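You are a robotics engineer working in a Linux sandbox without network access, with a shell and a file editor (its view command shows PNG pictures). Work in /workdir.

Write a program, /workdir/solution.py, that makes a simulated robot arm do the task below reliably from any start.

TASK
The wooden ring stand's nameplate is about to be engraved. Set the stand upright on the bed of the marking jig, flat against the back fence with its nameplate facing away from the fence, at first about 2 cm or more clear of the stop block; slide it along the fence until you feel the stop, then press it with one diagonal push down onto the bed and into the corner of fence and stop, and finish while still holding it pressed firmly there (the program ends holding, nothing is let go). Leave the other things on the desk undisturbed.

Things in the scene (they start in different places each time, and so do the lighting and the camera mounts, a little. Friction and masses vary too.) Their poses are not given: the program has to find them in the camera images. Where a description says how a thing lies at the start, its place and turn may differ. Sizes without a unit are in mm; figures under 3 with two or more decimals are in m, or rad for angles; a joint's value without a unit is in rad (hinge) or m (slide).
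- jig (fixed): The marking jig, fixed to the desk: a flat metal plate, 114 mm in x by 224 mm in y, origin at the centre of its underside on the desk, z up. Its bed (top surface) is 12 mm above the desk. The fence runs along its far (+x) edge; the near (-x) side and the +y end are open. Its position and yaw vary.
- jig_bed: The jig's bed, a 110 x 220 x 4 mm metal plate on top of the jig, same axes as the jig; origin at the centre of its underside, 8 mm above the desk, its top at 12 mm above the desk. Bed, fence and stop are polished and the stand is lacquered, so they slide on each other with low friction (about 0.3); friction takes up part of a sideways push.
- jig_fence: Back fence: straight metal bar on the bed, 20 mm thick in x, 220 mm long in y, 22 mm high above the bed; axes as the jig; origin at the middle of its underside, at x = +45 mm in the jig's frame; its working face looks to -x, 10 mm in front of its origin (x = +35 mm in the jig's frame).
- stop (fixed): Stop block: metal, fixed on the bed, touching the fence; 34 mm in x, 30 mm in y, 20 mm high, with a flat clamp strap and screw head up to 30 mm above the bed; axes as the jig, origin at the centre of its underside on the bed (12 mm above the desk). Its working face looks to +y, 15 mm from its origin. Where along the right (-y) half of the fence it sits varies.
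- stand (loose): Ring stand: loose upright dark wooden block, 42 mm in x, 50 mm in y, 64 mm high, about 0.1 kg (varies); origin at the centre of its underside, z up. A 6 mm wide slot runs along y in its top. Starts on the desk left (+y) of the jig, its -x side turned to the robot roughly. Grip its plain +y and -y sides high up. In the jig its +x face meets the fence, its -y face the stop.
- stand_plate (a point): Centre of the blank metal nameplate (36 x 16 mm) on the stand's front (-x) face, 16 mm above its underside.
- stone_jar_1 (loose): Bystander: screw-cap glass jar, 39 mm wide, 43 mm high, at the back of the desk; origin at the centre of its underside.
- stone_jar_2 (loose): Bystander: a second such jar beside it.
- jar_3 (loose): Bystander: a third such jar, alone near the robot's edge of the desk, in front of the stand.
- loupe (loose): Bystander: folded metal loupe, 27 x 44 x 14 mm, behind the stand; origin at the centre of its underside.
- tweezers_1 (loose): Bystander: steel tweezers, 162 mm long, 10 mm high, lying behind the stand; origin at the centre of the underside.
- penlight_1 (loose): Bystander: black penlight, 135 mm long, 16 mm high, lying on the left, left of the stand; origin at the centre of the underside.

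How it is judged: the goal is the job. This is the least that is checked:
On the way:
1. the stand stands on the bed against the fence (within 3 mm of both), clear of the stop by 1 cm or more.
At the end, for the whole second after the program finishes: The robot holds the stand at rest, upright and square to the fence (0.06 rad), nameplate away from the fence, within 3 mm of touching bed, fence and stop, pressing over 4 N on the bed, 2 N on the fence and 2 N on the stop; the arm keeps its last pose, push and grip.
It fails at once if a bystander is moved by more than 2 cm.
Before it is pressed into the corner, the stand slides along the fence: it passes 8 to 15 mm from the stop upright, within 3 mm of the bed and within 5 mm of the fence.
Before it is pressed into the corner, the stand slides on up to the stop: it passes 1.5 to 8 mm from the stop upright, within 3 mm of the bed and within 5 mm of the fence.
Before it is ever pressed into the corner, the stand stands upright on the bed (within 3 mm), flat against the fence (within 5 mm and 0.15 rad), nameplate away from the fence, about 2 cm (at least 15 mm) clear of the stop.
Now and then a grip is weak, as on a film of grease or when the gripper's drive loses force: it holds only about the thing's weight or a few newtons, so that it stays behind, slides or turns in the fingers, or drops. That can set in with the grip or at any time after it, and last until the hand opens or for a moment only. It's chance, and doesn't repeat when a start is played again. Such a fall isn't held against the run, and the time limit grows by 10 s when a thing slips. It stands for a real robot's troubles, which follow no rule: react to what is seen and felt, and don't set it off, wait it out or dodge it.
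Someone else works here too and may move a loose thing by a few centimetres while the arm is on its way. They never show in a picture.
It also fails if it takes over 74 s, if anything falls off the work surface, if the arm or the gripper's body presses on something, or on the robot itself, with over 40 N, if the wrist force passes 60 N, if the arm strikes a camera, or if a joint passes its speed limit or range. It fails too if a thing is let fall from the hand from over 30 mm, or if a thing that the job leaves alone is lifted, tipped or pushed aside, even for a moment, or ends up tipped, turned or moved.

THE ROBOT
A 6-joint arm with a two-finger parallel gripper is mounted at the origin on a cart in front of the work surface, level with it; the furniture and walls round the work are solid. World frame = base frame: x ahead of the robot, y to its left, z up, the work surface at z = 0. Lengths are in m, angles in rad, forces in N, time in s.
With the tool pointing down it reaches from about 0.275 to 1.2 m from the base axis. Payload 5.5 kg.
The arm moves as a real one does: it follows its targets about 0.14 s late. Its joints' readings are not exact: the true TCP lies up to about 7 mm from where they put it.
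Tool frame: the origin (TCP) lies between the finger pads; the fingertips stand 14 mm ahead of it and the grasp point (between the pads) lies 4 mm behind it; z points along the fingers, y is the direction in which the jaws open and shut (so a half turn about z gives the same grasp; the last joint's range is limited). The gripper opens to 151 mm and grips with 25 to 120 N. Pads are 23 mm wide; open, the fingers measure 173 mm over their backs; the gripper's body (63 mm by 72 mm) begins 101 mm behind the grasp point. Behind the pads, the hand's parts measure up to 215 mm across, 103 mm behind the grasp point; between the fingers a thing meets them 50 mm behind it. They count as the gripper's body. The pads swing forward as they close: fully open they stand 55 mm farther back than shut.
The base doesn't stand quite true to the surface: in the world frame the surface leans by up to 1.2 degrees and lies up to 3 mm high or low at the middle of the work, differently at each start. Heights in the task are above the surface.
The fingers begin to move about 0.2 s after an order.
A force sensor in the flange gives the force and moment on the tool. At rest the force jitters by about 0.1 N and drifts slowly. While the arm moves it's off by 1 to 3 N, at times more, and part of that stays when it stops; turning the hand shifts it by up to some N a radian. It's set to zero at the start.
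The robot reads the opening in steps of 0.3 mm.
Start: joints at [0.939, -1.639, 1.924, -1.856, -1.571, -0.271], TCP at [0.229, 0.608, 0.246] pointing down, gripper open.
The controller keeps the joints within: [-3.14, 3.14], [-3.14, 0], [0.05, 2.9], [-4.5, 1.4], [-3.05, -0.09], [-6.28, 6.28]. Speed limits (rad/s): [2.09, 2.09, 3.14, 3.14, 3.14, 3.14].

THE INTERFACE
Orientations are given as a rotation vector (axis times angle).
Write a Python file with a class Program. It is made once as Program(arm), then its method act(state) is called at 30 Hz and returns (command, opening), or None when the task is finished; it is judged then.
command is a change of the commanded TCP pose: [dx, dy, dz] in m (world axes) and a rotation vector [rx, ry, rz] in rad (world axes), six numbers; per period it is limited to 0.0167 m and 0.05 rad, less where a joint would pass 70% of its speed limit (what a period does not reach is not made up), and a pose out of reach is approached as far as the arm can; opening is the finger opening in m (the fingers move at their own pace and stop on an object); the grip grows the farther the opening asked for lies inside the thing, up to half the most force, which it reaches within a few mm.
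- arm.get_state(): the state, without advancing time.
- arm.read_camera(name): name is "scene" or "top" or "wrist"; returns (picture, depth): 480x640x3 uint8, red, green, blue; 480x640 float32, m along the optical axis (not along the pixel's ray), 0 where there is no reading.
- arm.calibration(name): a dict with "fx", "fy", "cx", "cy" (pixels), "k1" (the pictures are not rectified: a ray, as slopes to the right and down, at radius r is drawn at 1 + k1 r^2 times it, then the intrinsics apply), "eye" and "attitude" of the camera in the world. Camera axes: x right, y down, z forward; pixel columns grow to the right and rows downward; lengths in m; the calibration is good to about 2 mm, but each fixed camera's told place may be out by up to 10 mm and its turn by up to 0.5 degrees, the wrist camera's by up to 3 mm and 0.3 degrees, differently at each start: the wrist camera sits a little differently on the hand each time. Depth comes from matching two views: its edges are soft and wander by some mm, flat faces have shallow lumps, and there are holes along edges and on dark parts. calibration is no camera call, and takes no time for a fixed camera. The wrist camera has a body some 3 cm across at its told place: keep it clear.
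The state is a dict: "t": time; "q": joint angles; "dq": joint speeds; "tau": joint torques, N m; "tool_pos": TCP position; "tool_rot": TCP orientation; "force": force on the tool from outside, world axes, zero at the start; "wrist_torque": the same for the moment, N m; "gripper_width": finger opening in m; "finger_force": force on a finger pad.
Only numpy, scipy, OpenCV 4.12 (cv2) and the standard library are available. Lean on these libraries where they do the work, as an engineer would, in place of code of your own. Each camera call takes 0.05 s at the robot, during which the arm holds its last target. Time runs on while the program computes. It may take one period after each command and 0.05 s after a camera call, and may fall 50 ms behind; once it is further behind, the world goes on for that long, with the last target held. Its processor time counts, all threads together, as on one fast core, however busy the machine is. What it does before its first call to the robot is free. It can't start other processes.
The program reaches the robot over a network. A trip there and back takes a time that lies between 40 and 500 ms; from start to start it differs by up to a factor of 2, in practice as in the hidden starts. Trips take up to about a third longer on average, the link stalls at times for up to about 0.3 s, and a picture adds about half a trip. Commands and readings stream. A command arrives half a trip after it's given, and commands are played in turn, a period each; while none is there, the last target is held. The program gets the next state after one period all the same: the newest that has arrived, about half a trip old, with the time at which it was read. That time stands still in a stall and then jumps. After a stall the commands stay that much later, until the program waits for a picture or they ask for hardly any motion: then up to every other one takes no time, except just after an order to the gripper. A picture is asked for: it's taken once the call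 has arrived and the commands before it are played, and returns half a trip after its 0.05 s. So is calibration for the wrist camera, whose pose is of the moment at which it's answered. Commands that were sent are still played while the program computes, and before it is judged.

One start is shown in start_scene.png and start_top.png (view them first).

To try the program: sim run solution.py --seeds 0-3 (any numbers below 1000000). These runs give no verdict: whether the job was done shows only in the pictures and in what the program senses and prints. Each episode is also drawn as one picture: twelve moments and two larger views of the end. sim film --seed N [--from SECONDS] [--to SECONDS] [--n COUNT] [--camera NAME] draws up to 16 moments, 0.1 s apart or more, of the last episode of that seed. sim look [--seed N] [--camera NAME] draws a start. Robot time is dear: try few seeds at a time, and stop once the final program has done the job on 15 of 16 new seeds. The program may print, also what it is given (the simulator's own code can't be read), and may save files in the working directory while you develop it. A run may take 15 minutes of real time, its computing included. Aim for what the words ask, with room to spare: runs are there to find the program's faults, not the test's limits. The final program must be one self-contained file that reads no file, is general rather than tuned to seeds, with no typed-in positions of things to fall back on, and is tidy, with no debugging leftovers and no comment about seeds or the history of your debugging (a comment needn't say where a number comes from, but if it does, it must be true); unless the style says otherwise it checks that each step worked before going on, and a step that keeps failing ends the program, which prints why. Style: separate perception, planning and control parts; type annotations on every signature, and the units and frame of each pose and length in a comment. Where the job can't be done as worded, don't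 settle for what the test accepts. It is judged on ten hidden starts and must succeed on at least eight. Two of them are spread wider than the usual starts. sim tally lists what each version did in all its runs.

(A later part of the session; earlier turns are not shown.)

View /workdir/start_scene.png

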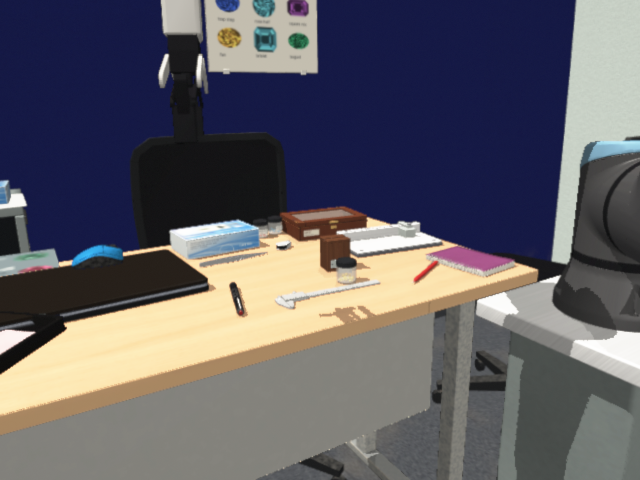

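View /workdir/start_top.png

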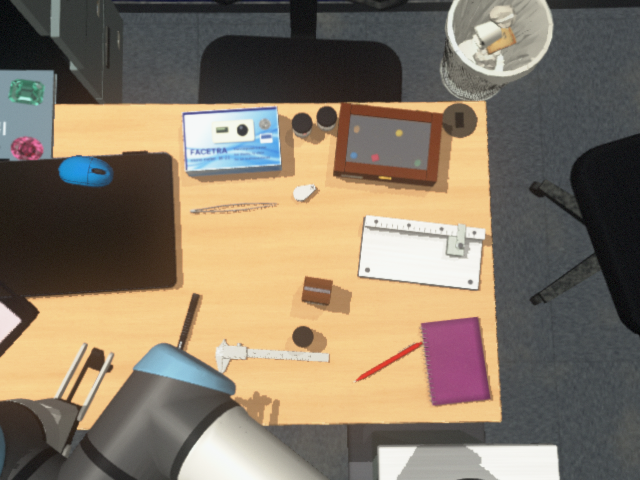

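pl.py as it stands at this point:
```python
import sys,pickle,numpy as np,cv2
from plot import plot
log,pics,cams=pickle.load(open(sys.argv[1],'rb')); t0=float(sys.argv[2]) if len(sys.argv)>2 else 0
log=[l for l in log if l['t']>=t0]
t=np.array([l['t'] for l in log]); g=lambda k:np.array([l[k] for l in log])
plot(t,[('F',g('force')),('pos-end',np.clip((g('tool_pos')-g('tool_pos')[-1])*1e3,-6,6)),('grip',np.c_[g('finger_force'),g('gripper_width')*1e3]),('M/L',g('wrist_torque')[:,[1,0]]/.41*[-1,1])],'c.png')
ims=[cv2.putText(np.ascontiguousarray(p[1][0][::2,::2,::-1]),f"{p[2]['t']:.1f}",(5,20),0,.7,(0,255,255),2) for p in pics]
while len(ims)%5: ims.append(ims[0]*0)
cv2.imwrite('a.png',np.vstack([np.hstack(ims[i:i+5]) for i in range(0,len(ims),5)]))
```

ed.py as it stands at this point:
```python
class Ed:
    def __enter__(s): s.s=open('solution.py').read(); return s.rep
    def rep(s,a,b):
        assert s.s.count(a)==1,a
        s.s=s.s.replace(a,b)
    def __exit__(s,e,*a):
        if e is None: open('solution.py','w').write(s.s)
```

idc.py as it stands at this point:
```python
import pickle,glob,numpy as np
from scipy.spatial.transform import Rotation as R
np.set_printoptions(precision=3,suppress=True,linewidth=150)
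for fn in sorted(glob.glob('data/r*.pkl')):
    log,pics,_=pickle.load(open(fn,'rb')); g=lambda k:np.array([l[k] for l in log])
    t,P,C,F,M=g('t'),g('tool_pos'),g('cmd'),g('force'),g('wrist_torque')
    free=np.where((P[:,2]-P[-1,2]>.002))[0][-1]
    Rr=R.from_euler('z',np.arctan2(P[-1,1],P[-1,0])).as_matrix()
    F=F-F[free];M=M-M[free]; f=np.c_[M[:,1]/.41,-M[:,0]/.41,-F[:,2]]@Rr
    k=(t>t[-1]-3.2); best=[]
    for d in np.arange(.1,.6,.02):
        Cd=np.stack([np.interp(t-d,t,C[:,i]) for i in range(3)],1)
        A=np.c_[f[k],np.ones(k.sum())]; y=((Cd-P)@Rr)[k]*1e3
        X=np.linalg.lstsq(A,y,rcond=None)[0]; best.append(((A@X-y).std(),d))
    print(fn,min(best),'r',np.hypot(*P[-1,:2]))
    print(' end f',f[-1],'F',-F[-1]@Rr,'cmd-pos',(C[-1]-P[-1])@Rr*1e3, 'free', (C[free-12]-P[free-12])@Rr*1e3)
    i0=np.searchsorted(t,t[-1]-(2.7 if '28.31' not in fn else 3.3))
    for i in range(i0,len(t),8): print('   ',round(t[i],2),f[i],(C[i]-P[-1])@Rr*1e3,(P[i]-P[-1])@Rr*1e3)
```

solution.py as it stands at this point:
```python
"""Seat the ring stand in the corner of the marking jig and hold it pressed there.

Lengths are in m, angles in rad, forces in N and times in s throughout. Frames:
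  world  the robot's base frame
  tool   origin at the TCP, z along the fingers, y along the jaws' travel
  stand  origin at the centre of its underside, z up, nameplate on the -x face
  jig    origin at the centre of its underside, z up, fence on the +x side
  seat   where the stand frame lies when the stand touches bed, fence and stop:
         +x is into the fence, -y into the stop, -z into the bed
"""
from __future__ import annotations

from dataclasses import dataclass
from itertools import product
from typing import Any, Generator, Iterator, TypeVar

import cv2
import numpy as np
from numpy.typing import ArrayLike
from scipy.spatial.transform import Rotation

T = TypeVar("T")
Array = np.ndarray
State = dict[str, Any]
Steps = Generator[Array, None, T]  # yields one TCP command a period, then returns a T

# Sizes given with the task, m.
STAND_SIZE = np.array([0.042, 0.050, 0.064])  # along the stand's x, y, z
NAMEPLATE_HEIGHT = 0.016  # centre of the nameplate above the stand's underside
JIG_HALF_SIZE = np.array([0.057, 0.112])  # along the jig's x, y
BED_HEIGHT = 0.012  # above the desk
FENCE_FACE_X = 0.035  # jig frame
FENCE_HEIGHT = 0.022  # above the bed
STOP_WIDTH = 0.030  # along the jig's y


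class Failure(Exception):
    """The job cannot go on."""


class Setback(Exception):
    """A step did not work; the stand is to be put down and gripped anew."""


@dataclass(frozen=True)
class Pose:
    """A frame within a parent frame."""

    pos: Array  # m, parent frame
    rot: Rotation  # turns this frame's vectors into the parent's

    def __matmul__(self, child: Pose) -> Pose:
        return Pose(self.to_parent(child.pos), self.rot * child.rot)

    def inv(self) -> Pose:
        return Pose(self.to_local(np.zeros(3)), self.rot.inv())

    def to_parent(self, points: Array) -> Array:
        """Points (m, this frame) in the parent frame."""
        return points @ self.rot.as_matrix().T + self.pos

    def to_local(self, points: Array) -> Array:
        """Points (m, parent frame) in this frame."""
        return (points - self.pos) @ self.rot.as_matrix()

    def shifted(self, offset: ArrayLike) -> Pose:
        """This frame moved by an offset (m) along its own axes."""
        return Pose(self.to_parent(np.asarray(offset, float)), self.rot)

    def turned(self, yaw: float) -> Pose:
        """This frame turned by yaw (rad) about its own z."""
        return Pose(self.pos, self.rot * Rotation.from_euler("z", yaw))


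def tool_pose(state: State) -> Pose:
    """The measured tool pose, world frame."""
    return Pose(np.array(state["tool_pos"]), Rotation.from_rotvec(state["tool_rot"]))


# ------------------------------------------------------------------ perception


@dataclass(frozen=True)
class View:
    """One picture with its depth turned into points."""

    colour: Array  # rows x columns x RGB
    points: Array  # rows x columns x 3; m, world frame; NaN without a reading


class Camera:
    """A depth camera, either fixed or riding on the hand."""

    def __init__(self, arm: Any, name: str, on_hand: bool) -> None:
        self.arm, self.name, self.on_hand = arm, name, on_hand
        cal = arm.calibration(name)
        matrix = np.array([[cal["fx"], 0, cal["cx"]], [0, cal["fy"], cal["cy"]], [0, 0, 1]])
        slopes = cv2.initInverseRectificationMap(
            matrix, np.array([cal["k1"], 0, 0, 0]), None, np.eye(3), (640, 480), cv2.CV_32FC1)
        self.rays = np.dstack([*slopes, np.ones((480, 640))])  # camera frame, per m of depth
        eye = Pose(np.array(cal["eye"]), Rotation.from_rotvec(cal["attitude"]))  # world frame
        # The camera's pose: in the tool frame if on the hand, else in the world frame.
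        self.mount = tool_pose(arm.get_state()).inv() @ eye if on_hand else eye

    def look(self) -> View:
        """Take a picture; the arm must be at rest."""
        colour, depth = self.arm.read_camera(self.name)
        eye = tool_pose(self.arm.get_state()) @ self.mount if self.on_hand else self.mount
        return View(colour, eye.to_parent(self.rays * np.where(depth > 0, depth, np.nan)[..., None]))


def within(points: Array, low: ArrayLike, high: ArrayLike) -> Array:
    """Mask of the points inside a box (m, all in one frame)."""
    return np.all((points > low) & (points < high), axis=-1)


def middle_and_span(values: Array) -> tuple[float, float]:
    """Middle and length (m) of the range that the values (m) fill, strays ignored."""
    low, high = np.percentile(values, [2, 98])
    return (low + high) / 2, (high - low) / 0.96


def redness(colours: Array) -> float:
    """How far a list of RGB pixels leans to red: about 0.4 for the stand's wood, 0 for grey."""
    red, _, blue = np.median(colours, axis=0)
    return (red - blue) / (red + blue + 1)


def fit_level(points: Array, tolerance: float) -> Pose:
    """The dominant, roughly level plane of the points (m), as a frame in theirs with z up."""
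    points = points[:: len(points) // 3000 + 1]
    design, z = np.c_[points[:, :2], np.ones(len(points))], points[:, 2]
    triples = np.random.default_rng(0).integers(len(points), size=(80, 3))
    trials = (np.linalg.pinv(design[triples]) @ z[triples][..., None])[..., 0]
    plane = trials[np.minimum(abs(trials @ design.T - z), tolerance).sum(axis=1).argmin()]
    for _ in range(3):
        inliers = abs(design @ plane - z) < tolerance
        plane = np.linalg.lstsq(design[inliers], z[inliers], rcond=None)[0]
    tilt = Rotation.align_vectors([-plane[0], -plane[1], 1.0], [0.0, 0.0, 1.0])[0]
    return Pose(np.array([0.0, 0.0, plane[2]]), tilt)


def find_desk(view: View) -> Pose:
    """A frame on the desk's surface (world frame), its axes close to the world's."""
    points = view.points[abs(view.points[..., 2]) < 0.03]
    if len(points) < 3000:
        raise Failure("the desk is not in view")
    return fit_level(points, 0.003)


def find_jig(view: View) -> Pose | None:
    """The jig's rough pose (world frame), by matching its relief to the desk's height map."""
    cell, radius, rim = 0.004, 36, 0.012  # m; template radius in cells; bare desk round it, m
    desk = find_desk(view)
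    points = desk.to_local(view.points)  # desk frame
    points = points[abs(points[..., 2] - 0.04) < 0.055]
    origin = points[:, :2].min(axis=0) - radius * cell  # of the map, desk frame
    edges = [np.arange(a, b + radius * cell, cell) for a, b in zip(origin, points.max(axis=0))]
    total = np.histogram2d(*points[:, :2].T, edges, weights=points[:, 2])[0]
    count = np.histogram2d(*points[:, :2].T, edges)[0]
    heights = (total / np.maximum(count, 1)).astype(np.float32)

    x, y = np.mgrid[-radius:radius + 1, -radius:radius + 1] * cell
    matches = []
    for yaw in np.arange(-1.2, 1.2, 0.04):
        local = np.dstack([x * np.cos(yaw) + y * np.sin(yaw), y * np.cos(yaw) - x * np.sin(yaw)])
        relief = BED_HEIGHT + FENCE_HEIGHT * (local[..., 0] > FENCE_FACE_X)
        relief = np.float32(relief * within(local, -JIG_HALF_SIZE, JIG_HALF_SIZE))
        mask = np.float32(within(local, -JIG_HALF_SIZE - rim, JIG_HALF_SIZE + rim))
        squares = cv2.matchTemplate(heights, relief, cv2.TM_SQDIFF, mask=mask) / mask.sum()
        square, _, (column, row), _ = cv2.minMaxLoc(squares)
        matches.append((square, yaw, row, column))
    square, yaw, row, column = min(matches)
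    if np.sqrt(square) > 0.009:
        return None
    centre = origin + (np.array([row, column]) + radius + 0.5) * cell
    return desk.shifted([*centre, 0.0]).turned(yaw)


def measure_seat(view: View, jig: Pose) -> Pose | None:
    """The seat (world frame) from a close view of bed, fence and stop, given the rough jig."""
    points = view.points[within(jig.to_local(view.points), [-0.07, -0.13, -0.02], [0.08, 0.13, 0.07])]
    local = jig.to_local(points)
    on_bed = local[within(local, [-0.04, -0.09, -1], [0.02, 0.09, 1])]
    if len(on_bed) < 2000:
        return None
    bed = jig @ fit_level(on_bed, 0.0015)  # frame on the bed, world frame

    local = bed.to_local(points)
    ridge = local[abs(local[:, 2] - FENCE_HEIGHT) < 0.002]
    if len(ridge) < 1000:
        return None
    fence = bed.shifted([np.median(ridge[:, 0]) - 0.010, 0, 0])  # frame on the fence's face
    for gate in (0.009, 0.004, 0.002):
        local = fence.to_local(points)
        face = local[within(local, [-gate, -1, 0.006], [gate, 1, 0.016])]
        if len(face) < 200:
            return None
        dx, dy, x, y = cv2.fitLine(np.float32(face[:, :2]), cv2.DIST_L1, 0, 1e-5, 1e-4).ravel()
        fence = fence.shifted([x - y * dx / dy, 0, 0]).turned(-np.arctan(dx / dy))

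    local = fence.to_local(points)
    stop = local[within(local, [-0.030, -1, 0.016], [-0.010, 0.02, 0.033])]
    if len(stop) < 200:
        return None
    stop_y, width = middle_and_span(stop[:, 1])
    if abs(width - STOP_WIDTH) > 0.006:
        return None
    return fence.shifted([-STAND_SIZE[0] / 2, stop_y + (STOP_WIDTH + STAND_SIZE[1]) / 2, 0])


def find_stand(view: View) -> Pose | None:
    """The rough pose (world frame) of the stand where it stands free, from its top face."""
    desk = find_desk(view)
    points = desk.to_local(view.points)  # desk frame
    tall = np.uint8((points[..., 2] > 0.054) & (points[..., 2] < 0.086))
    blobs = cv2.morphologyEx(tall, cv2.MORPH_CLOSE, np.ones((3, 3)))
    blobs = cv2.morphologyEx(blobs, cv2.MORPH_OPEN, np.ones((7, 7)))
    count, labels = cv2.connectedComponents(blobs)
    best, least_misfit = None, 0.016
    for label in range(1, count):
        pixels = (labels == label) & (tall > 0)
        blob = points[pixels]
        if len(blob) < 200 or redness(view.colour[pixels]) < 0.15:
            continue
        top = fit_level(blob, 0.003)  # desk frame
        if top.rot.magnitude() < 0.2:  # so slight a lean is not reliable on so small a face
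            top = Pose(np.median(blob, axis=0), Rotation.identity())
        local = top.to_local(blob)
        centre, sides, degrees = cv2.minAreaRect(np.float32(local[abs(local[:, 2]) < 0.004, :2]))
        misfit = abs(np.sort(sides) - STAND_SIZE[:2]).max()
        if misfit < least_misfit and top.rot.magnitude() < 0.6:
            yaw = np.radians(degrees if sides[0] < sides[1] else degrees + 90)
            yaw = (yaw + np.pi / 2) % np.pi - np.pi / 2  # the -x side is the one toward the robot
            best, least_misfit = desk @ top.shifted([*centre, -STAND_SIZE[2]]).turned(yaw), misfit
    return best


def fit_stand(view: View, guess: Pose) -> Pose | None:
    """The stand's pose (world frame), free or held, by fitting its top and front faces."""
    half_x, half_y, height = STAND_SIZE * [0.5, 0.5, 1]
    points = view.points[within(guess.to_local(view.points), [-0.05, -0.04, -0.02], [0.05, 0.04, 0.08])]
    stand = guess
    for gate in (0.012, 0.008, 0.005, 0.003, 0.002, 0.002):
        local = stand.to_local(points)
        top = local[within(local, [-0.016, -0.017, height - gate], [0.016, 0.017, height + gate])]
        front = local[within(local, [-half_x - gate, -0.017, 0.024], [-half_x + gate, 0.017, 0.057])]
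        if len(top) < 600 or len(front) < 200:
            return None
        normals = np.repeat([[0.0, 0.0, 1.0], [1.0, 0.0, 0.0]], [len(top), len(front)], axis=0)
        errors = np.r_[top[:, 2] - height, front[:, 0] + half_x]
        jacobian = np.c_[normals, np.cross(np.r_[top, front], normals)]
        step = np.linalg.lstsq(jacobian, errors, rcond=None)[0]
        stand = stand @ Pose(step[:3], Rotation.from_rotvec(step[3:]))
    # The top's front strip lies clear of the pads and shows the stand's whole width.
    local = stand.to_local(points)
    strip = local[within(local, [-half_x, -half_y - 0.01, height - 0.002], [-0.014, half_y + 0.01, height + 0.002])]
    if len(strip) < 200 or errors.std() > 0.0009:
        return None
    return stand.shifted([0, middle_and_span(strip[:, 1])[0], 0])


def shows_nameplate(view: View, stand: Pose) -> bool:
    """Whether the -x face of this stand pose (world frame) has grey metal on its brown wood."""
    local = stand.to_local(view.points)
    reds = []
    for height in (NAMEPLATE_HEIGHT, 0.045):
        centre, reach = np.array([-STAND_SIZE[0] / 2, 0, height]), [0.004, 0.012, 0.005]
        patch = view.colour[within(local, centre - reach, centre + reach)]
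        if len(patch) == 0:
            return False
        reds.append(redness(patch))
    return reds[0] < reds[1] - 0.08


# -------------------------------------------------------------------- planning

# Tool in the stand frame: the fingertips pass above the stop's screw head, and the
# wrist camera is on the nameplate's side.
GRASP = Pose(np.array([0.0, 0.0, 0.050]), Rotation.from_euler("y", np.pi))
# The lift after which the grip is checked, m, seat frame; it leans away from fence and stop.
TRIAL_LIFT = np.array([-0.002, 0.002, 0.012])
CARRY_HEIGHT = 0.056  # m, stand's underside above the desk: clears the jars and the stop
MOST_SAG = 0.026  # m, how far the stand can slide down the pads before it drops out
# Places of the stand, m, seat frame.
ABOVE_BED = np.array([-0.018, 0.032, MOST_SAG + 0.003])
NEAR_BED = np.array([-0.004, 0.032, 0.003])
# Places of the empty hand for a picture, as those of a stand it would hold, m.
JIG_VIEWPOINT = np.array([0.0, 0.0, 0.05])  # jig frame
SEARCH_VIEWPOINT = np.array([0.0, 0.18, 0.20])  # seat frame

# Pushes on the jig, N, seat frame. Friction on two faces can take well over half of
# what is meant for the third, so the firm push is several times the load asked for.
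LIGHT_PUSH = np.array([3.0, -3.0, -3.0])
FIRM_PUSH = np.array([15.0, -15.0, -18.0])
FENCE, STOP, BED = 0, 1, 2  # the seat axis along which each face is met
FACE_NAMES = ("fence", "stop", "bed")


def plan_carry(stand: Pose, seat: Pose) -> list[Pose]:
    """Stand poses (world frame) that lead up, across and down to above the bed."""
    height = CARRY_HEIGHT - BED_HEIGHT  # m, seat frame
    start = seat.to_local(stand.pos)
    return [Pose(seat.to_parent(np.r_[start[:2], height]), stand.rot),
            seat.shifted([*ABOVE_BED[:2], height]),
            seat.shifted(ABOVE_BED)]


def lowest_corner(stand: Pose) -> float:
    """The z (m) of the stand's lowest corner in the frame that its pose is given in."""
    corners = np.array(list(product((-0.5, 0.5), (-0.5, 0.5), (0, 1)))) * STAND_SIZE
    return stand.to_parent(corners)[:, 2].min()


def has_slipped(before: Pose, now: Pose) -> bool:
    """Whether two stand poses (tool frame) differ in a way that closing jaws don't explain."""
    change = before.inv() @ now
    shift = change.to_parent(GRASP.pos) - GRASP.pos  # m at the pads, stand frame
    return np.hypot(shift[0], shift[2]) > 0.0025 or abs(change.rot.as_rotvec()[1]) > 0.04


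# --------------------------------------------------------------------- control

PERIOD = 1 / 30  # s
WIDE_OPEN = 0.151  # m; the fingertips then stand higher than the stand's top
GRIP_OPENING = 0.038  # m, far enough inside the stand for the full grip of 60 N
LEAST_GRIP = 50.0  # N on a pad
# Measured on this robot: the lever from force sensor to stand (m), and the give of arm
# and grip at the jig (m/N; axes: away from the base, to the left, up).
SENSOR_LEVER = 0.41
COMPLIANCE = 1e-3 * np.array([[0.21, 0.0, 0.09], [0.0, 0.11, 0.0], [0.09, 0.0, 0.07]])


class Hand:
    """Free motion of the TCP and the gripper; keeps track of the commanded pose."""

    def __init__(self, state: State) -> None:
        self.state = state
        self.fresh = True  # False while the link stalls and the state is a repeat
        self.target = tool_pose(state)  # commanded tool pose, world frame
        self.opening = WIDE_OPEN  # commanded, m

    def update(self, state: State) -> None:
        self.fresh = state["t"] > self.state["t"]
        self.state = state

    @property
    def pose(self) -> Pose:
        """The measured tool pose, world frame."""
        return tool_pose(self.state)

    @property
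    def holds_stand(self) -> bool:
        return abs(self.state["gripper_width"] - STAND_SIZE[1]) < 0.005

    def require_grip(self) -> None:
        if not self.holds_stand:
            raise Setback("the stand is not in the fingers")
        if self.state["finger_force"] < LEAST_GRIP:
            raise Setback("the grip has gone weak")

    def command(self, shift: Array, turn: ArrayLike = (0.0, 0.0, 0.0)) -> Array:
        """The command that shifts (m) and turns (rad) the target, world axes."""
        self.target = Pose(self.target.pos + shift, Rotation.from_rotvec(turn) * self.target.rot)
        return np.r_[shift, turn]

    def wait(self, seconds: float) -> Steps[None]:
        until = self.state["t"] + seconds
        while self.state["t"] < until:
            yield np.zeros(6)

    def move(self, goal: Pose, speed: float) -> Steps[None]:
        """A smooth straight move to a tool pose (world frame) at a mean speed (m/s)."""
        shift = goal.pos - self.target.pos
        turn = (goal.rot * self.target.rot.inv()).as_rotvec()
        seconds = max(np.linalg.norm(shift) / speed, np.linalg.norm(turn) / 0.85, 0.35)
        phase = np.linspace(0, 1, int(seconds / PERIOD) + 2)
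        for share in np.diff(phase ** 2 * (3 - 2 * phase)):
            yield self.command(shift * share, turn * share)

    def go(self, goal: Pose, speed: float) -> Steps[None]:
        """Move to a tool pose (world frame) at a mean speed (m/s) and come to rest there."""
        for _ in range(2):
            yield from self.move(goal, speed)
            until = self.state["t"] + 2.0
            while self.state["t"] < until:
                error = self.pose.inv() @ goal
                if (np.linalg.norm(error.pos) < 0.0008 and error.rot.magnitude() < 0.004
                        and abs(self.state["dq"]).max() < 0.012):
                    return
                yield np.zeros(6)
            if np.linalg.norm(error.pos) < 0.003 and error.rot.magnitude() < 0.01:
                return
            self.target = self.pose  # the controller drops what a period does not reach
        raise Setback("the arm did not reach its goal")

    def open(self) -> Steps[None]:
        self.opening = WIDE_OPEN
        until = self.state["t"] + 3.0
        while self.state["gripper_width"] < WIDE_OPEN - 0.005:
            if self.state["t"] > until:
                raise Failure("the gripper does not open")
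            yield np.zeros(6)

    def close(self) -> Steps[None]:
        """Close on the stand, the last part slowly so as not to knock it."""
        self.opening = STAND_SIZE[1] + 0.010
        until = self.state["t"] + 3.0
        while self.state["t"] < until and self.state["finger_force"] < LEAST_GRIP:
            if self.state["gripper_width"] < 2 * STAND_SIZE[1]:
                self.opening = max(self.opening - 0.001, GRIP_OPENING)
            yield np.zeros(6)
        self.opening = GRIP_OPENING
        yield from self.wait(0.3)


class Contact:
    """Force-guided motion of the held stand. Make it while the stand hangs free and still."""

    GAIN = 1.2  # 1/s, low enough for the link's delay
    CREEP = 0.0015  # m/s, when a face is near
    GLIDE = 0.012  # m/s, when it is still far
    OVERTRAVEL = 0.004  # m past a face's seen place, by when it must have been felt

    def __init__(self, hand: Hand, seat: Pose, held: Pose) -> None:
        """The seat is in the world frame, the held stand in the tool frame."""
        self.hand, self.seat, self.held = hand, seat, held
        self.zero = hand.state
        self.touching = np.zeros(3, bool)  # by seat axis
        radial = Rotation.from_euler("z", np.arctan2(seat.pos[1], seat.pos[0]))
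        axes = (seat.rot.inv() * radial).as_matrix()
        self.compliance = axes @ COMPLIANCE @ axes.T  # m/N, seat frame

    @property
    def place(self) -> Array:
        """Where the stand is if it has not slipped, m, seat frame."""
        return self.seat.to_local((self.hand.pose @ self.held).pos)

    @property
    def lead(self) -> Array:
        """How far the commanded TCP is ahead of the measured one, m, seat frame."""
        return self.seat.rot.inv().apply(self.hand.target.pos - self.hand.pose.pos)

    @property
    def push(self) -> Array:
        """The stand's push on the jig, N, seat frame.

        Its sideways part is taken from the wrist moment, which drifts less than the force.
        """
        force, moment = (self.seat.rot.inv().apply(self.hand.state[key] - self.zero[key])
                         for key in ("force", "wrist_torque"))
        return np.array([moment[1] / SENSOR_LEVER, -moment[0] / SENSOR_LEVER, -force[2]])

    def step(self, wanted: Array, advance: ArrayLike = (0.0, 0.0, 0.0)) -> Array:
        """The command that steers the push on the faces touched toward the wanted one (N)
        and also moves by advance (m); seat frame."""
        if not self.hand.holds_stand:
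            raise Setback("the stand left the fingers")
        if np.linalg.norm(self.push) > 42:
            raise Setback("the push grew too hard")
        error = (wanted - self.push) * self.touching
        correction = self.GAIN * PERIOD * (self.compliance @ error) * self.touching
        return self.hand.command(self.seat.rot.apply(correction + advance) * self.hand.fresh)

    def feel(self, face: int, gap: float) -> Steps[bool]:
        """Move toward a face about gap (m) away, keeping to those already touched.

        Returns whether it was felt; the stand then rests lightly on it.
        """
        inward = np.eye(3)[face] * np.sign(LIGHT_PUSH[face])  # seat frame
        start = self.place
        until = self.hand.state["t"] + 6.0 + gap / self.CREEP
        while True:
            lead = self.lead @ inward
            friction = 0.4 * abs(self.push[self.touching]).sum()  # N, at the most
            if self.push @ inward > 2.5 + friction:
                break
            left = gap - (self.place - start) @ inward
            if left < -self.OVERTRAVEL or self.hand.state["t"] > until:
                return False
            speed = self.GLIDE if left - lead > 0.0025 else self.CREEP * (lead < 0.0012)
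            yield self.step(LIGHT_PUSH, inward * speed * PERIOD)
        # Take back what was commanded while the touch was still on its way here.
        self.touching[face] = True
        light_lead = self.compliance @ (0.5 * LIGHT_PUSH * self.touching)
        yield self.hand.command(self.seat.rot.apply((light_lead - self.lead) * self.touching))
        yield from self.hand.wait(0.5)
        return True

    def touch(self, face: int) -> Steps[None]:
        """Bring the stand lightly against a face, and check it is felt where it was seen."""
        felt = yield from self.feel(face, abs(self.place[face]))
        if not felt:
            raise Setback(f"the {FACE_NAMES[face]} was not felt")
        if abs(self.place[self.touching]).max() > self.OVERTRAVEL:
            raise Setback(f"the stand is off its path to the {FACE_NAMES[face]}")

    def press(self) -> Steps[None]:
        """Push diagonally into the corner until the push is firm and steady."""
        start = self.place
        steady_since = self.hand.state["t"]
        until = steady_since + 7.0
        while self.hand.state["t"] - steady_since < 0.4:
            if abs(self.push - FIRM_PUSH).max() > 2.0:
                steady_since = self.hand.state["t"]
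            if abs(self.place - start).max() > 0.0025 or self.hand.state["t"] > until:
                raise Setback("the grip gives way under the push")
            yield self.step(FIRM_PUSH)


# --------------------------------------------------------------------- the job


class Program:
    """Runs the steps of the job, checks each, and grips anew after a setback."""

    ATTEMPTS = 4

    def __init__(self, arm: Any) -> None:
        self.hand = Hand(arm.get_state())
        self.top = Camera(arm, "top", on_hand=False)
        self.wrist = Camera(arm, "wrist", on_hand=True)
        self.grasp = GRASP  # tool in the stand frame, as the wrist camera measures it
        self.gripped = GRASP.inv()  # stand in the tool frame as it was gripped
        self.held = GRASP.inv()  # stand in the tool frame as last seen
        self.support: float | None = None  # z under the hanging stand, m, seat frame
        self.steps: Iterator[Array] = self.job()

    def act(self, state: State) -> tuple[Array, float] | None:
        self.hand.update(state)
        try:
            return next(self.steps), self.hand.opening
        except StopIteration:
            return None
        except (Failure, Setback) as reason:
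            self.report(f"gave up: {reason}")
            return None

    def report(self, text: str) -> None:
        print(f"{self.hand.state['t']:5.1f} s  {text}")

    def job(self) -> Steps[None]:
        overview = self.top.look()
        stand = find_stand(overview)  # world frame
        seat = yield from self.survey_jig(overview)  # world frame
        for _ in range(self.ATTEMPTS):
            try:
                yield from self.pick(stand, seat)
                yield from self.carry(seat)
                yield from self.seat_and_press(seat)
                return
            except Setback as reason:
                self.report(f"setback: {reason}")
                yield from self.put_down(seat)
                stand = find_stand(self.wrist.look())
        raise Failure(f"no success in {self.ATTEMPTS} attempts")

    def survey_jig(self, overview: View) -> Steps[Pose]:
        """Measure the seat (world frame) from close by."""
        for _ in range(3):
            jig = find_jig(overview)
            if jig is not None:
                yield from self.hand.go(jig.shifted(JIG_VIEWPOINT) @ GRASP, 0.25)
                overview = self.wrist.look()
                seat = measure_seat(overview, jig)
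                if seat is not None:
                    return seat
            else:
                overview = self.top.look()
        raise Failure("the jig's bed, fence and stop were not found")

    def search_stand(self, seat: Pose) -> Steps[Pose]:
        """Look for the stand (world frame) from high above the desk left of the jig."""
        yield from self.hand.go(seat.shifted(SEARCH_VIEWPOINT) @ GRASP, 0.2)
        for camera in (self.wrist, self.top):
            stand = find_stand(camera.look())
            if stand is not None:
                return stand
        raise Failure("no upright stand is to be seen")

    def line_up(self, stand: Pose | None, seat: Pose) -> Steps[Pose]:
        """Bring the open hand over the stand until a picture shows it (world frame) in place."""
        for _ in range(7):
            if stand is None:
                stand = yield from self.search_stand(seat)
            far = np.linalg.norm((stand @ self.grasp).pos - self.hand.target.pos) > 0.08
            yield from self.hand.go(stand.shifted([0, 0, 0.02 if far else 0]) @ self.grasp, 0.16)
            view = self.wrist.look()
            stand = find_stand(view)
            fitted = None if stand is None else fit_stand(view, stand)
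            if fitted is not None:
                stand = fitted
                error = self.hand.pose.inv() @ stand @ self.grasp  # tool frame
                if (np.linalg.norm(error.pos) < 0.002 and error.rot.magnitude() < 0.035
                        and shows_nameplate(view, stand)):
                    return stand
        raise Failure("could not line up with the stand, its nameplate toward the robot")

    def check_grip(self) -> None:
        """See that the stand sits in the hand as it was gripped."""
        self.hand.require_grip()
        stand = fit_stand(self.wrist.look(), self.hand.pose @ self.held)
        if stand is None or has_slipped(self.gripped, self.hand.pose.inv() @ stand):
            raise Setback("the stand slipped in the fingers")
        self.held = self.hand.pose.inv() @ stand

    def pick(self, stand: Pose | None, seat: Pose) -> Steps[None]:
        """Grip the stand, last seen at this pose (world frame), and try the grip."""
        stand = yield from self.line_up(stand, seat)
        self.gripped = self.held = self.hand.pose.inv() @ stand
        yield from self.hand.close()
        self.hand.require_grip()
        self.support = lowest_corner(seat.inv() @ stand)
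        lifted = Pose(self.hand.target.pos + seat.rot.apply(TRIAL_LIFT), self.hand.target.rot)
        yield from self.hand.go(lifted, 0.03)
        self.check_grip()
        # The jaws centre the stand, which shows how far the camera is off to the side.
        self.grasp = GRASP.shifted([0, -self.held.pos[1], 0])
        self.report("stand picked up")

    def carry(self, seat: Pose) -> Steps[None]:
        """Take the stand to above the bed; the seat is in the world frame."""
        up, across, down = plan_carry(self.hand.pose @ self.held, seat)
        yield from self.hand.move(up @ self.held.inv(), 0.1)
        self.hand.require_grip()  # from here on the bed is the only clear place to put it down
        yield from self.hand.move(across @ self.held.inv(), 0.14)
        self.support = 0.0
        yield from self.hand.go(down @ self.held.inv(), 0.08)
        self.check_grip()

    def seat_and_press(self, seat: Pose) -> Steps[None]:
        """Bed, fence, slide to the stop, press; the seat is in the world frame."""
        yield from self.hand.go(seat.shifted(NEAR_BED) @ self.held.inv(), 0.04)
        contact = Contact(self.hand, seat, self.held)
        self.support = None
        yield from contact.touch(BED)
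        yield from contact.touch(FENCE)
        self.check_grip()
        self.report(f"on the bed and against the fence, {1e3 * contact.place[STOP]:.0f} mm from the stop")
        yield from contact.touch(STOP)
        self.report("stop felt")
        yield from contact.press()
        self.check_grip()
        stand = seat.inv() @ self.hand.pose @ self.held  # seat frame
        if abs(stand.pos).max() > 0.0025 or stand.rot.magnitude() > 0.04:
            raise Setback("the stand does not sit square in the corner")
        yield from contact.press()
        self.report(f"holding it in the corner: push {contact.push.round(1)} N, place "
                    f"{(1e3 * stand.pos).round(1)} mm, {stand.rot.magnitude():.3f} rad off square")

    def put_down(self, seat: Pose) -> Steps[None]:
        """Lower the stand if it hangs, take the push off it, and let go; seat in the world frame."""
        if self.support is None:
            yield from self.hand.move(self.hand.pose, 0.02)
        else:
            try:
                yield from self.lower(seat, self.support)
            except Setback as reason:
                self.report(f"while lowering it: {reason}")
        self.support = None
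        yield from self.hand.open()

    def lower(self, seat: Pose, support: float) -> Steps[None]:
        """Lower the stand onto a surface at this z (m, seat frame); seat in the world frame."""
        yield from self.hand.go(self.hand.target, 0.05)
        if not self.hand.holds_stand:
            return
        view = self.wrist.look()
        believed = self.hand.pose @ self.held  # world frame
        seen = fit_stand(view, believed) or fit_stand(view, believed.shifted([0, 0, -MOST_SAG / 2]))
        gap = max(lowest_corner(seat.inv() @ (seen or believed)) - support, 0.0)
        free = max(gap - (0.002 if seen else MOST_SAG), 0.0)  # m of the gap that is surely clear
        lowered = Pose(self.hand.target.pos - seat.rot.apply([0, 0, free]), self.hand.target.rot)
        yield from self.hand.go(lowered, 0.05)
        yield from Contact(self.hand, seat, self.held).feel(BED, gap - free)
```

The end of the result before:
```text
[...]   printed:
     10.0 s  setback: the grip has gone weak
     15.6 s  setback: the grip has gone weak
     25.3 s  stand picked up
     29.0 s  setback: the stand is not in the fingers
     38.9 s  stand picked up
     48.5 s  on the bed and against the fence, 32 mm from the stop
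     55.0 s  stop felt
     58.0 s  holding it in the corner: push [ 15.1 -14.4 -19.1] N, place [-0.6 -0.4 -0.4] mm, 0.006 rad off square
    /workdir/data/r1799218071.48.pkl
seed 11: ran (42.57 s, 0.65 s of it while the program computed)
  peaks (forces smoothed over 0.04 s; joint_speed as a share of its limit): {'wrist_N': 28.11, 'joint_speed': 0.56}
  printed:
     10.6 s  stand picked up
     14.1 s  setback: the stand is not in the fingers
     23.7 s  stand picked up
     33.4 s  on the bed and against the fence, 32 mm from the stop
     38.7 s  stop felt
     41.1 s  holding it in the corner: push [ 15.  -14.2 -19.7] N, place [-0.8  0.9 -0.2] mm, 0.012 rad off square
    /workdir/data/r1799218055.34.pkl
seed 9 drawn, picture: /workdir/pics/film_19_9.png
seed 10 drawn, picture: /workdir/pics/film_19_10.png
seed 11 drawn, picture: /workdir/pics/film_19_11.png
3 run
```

```bash
cd /workdir; python3 pl.py data/r1799218071.48.pkl 6; sim tally
```

View /workdir/c.png

View /workdir/a.png

```text
version 1, cap.py: 6 runs, on seeds 0-5; peak wrist force 0 N, highest fall 0 mm, largest shift of a thing to be left alone 0 mm
version 2, probe.py: 1 runs, on seeds 2; peak wrist force 21 N, highest fall 0 mm, largest shift of a thing to be left alone 0 mm
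version 3, dev.py: 9 runs, on seeds 0-8; peak wrist force 44 N, highest fall 0 mm, largest shift of a thing to be left alone 0 mm
version 4, drop.py: 3 runs, on seeds 9-11; peak wrist force 29 N, highest fall 39 mm, largest shift of a thing to be left alone 0 mm
The program as it stands hasn't run.
```

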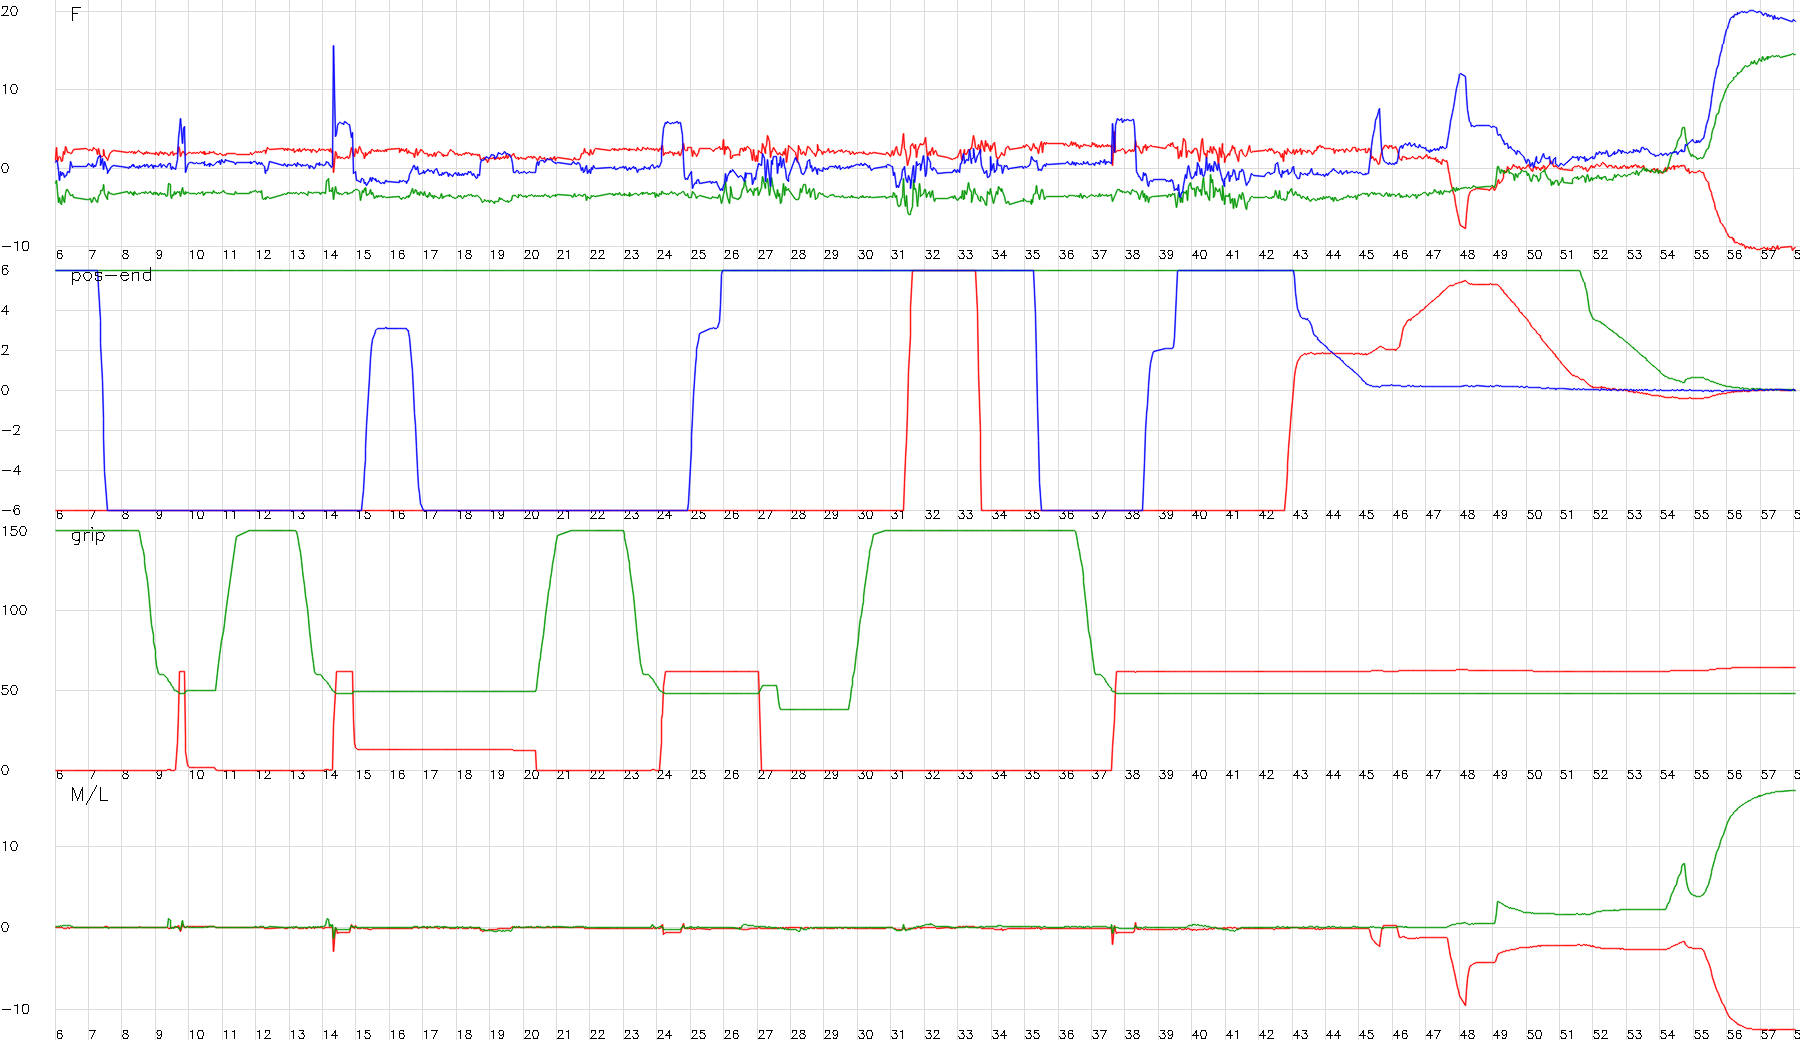

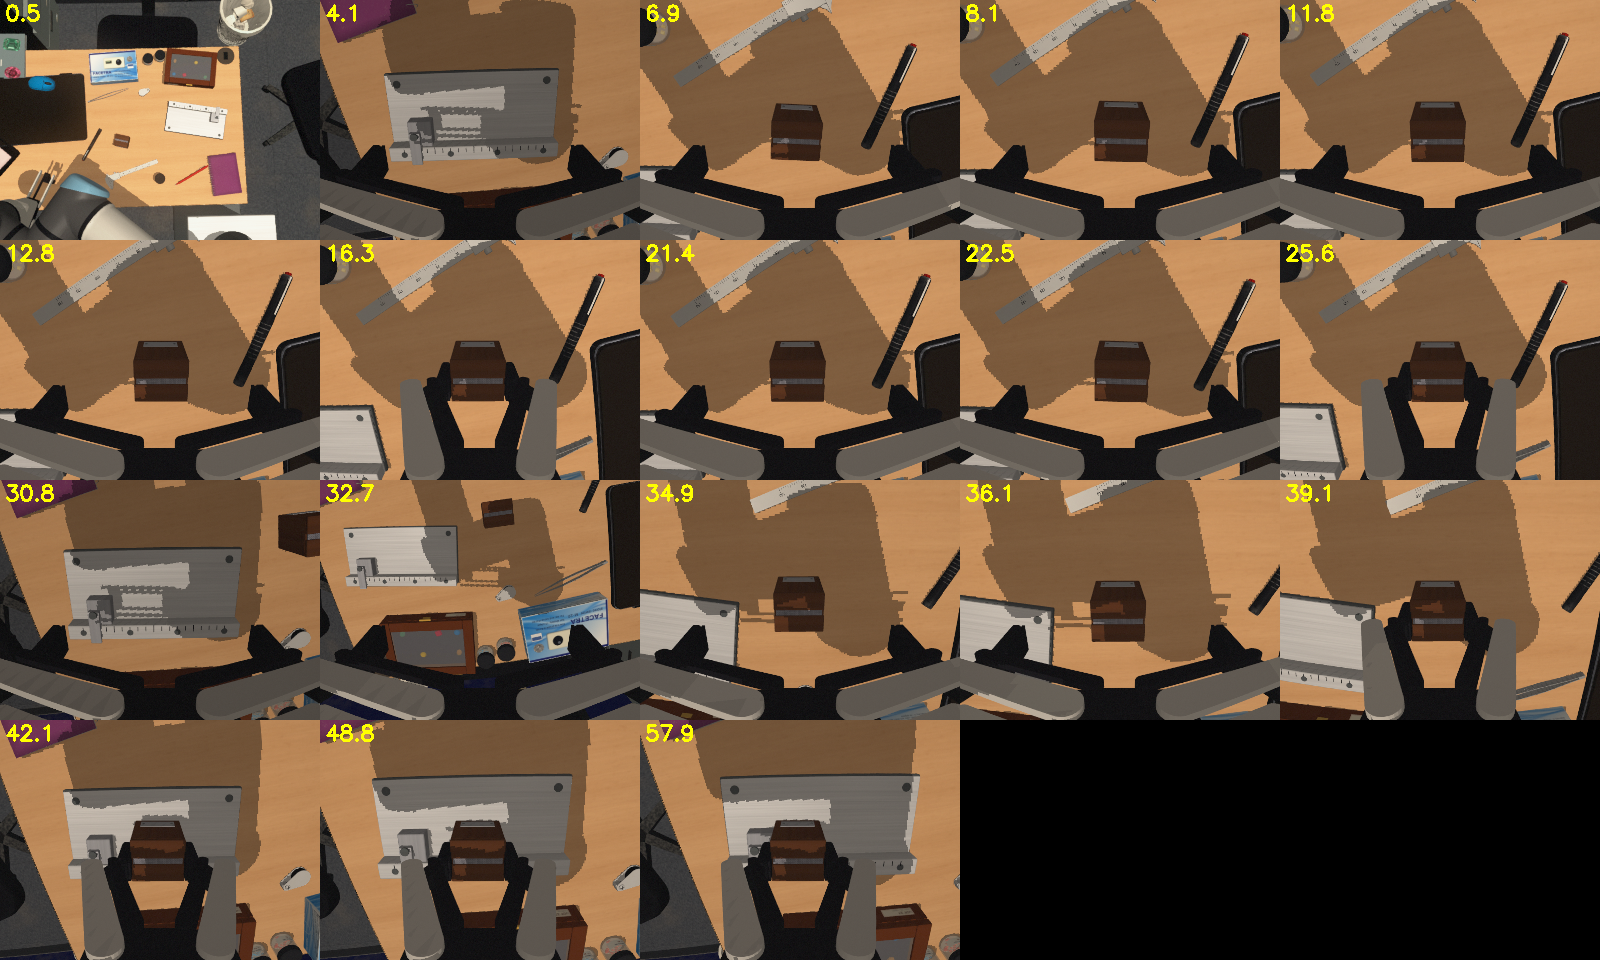

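```bash
cd /workdir; python3 - <<'E'
from ed import Ed
with Ed() as rep:
    rep("ATTEMPTS = 4","ATTEMPTS = 6")
    rep("-15.0, -18.0]","-15.0, -20.0]")
    rep('''            if abs(self.push - FIRM_PUSH).max() > 2.0:''','''            self.hand.require_grip()
            if abs(self.push - FIRM_PUSH).max() > 2.0:''')
E
cat > marg.py <<'E'
import pickle,glob,numpy as np
from scipy.spatial.transform import Rotation as R
src=open('solution.py').read()
src=src.replace("    if np.sqrt(square) >","    L('jig_rms',1e3*np.sqrt(square))\n    if np.sqrt(square) >")
src=src.replace("    if abs(width - STOP","    L('stop_w',1e3*width);L('n_stop',len(stop));L('n_face',len(face));L('n_ridge',len(ridge))\n    if abs(width - STOP")
src=src.replace("    if len(strip) <","    L('fit_std',1e3*errors.std());L('n_strip',len(strip));L('n_front',len(front));L('n_top',len(top))\n    if len(strip) <")
src=src.replace("    return reds[0]","    L('plate',reds[1]-reds[0])\n    return reds[0]")
src=src.replace("            yaw = np.radians(deg","            k='top_' if len(blob)<1500 else 'wr_';L(k+'misfit',1e3*misfit);L(k+'red',redness(view.colour[pixels]));L(k+'n',len(blob));L(k+'aspect',1e3*abs(sides[0]-sides[1]))\n            yaw = np.radians(deg")
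import types,sys; S=types.ModuleType('S'); sys.modules['S']=S; D={}; S.L=lambda k,v:D.setdefault(k,[]).append(v); exec(src,S.__dict__)
for fn in sorted(glob.glob('data/r*.pkl')):
    log,pics,cams=pickle.load(open(fn,'rb'))
    for i,(n,(im,dp),st) in enumerate(pics):
        rays,p,r=cams[n=='wrist']; eye=S.Pose(p,R.from_rotvec(r))
        if n=='wrist': eye=S.tool_pose(st)@eye
        v=S.View(im,eye.to_parent(rays*np.where(dp>0,dp,np.nan)[...,None]))
        if i==0: jig=S.find_jig(v); assert S.find_stand(v)
        elif i==1: seat=S.measure_seat(v,jig); S.L('stop_y',1e3*jig.to_local(seat.pos)[1]-40);S.L('seat_x',1e3*jig.to_local(seat.pos)[0])
        elif st['gripper_width']>.1:
            s=S.find_stand(v); f=s and S.fit_stand(v,s)
            if f: S.shows_nameplate(v,f)
            else: print(fn,i,st['t'],s is None)
        else:
            f=S.fit_stand(v,S.tool_pose(st)@S.GRASP.inv()); h=S.GRASP@S.tool_pose(st).inv()@f
            S.L('pitch',h.rot.as_rotvec()[1]); S.L('hz',1e3*h.pos[2]); S.L('hy',1e3*h.pos[1])
for k,v in D.items(): print(k,len(v),np.percentile(v,[0,10,50,90,100]).round(3))
E
python3 marg.py
```

```text
data/r1799217972.77.pkl 2 6.975 False
data/r1799218055.34.pkl 5 15.9083 True
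data/r1799218055.34.pkl 6 17.725 False
data/r1799218056.16.pkl 2 7.1583 False
data/r1799218071.48.pkl 10 30.8167 True
data/r1799218071.48.pkl 11 32.6833 False
jig_rms 12 [6.085 6.104 6.361 6.73  7.564]
top_misfit 12 [ 5.849  6.1    7.648 12.669 12.972]
top_red 12 [0.392 0.443 0.494 0.516 0.548]
top_n 12 [323.  356.7 449.5 530.8 536. ]
top_aspect 12 [ 0.54   0.728  7.156 11.966 13.879]
stop_w 12 [27.573 28.265 28.647 28.923 29.382]
n_stop 12 [1413.  1416.6 1440.  1477.1 1520. ]
n_face 12 [1624.  1690.1 1756.  1953.6 1955. ]
n_ridge 12 [8214.  8340.  8720.5 8938.2 9316. ]
stop_y 12 [-75.808 -71.587 -37.136 -25.106 -21.462]
seat_x 12 [ 6.871 11.041 16.95  29.415 30.332]
wr_misfit 44 [0.812 1.843 2.41  2.993 3.275]
wr_red 44 [0.19  0.297 0.4   0.459 0.515]
wr_n 44 [ 2965.   7838.6  9280.  10129.3 10714. ]
wr_aspect 44 [ 4.084  4.742  5.385  6.837 12.023]
fit_std 97 [0.702 0.713 0.724 0.743 0.792]
n_strip 97 [1259.  1417.4 1645.  1689.2 1719. ]
n_front 97 [ 306.  1343.6 1558.  1601.4 1632. ]
n_top 97 [3545.  3966.8 4452.  4491.8 4558. ]
plate 40 [0.121 0.165 0.334 0.347 0.358]
pitch 57 [-0.005 -0.002  0.003  0.007  0.016]
hz 57 [-0.692 -0.584 -0.419  0.316  0.574]
hy 57 [-4.339 -3.593 -1.102 -0.144  0.119]
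```

```bash
cd /workdir; cat >> marg.py <<'E'
E
python3 - <<'E'
s=open('/workdir/marg.py').read()
s=s.replace("import types","src=src.replace('        reds.append(','        L(\"c\",np.r_[np.median(patch,axis=0),len(patch)]);reds.append(')\nimport types")
s=s.replace("if f: S.shows_nameplate(v,f)","if f: S.shows_nameplate(v,f); print(fn[-10:],i,D['c'][-2:],round(D['plate'][-1],2),round(D['wr_red'][-1],2),D['n_front'][-1])")
s=s[:s.index('for k,v in D')]
exec(s)
E
```

```text
825.31.pkl 2 [array([ 74.,  70.,  68., 233.]), array([ 42.,  26.,  18., 340.])] 0.35 0.47 1550
825.31.pkl 3 [array([ 73.,  70.,  68., 255.]), array([ 42.,  26.,  18., 326.])] 0.36 0.46 1515
828.31.pkl 2 [array([82., 73., 66., 59.]), array([36., 24., 18., 60.])] 0.22 0.43 306
828.31.pkl 3 [array([ 69.,  68.,  68., 241.]), array([ 39.,  26.,  19., 339.])] 0.33 0.3 1558
852.69.pkl 2 [array([ 80.,  72.,  66., 238.]), array([ 53.,  36.,  25., 331.])] 0.26 0.46 1484
852.69.pkl 3 [array([ 79.,  71.,  65., 219.]), array([ 54.,  37.,  26., 352.])] 0.25 0.38 1601
852.69.pkl 7 [array([ 74.,  70.,  66., 216.]), array([ 49.,  37.,  31., 340.])] 0.17 0.29 1569
852.69.pkl 8 [array([ 74.,  70.,  65., 180.]), array([ 50.,  39.,  32., 279.])] 0.15 0.26 1254
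852.69.pkl 9 [array([ 74.,  70.,  66., 242.]), array([ 48.,  37.,  31., 342.])] 0.16 0.27 1561
946.49.pkl 2 [array([ 77.,  72.,  71., 164.]), array([ 49.,  33.,  23., 225.])] 0.32 0.32 1008
946.49.pkl 3 [array([ 72.,  68.,  67., 256.]), array([ 46.,  31.,  22., 344.])] 0.31 0.36 1564
947.87.pkl 2 [array([ 56.,  53.,  54., 231.]), array([ 30.,  20.,  14., 284.])] 0.34 0.47 1237
947.87.pkl 3 [array([ 58.,  54.,  55., 243.]), array([ 31.,  20.,  14., 351.])] 0.34 0.42 1458
948.19.pkl 2 [array([ 56.,  51.,  51., 239.]), array([ 40.,  28.,  20., 315.])] 0.28 0.37 1379
948.19.pkl 3 [array([ 57.,  52.,  52., 231.]), array([ 41.,  28.,  19., 343.])] 0.32 0.37 1604
962.24.pkl 2 [array([ 75.,  69.,  69., 215.]), array([ 46.,  32.,  23., 294.])] 0.29 0.43 1322
962.24.pkl 3 [array([ 78.,  72.,  72., 229.]), array([ 48.,  33.,  24., 319.])] 0.29 0.42 1550
962.24.pkl 4 [array([ 77.,  71.,  71., 251.]), array([ 48.,  33.,  23., 320.])] 0.31 0.43 1558
962.24.pkl 7 [array([ 66.,  61.,  60., 226.]), array([ 41.,  27.,  19., 330.])] 0.31 0.43 1447
962.24.pkl 8 [array([ 66.,  60.,  60., 248.]), array([ 40.,  27.,  19., 326.])] 0.3 0.4 1554
data/r1799217972.77.pkl 2 6.975 False
972.77.pkl 3 [array([ 65.,  63.,  61., 233.]), array([ 44.,  28.,  20., 363.])] 0.34 0.38 1624
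972.77.pkl 4 [array([ 64.,  62.,  61., 249.]), array([ 44.,  28.,  20., 324.])] 0.35 0.38 1529
974.69.pkl 2 [array([ 65.,  60.,  58., 227.]), array([ 37.,  22.,  16., 252.])] 0.33 0.51 1170
974.69.pkl 3 [array([ 75. ,  69.5,  67. , 248. ]), array([ 43.,  26.,  18., 341.])] 0.35 0.42 1560
974.69.pkl 4 [array([ 75.,  69.,  66., 256.]), array([ 43.,  26.,  18., 357.])] 0.34 0.41 1558
055.34.pkl 2 [array([ 70.,  66.,  65., 227.]), array([ 41.,  26.,  18., 343.])] 0.35 0.45 1588
055.34.pkl 3 [array([ 72.,  68.,  67., 228.]), array([ 42.,  27.,  19., 364.])] 0.34 0.46 1601
data/r1799218055.34.pkl 5 15.9083 True
data/r1799218055.34.pkl 6 17.725 False
055.34.pkl 7 [array([ 64.,  61.,  60., 204.]), array([ 38.,  24.,  17., 273.])] 0.34 0.45 1252
055.34.pkl 8 [array([ 65.,  62.,  61., 232.]), array([ 38.,  25.,  17., 372.])] 0.34 0.46 1613
data/r1799218056.16.pkl 2 7.1583 False
056.16.pkl 3 [array([ 61.,  56.,  52., 245.]), array([ 45.,  32.,  22., 370.])] 0.26 0.42 1563
056.16.pkl 5 [array([ 58.,  55.,  53., 118.]), array([ 44.,  35.,  30., 212.])] 0.14 0.19 910
056.16.pkl 6 [array([ 59.,  57.,  55., 263.]), array([ 44.,  36.,  32., 359.])] 0.12 0.3 1546
071.48.pkl 2 [array([ 78.,  75.,  73., 200.]), array([ 44.,  28.,  20., 311.])] 0.34 0.4 1359
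071.48.pkl 3 [array([ 79.,  76.,  74., 209.]), array([ 45.,  29.,  20., 352.])] 0.35 0.4 1576
071.48.pkl 4 [array([ 80.,  76.,  75., 228.]), array([ 45.,  29.,  20., 337.])] 0.35 0.41 1542
071.48.pkl 5 [array([ 79.,  76.,  75., 213.]), array([ 45.,  29.,  20., 334.])] 0.35 0.4 1537
071.48.pkl 7 [array([ 80.,  77.,  75., 213.]), array([ 45.,  29.,  20., 344.])] 0.35 0.4 1559
071.48.pkl 8 [array([ 79.,  76.,  74., 207.]), array([ 45.,  28.,  20., 360.])] 0.35 0.4 1573
data/r1799218071.48.pkl 10 30.8167 True
data/r1799218071.48.pkl 11 32.6833 False
071.48.pkl 12 [array([ 75.,  72.,  70., 215.]), array([ 42.,  27.,  19., 244.])] 0.34 0.4 1156
071.48.pkl 13 [array([ 78.,  75.,  73., 222.]), array([ 45.,  28.,  20., 351.])] 0.35 0.4 1609
```

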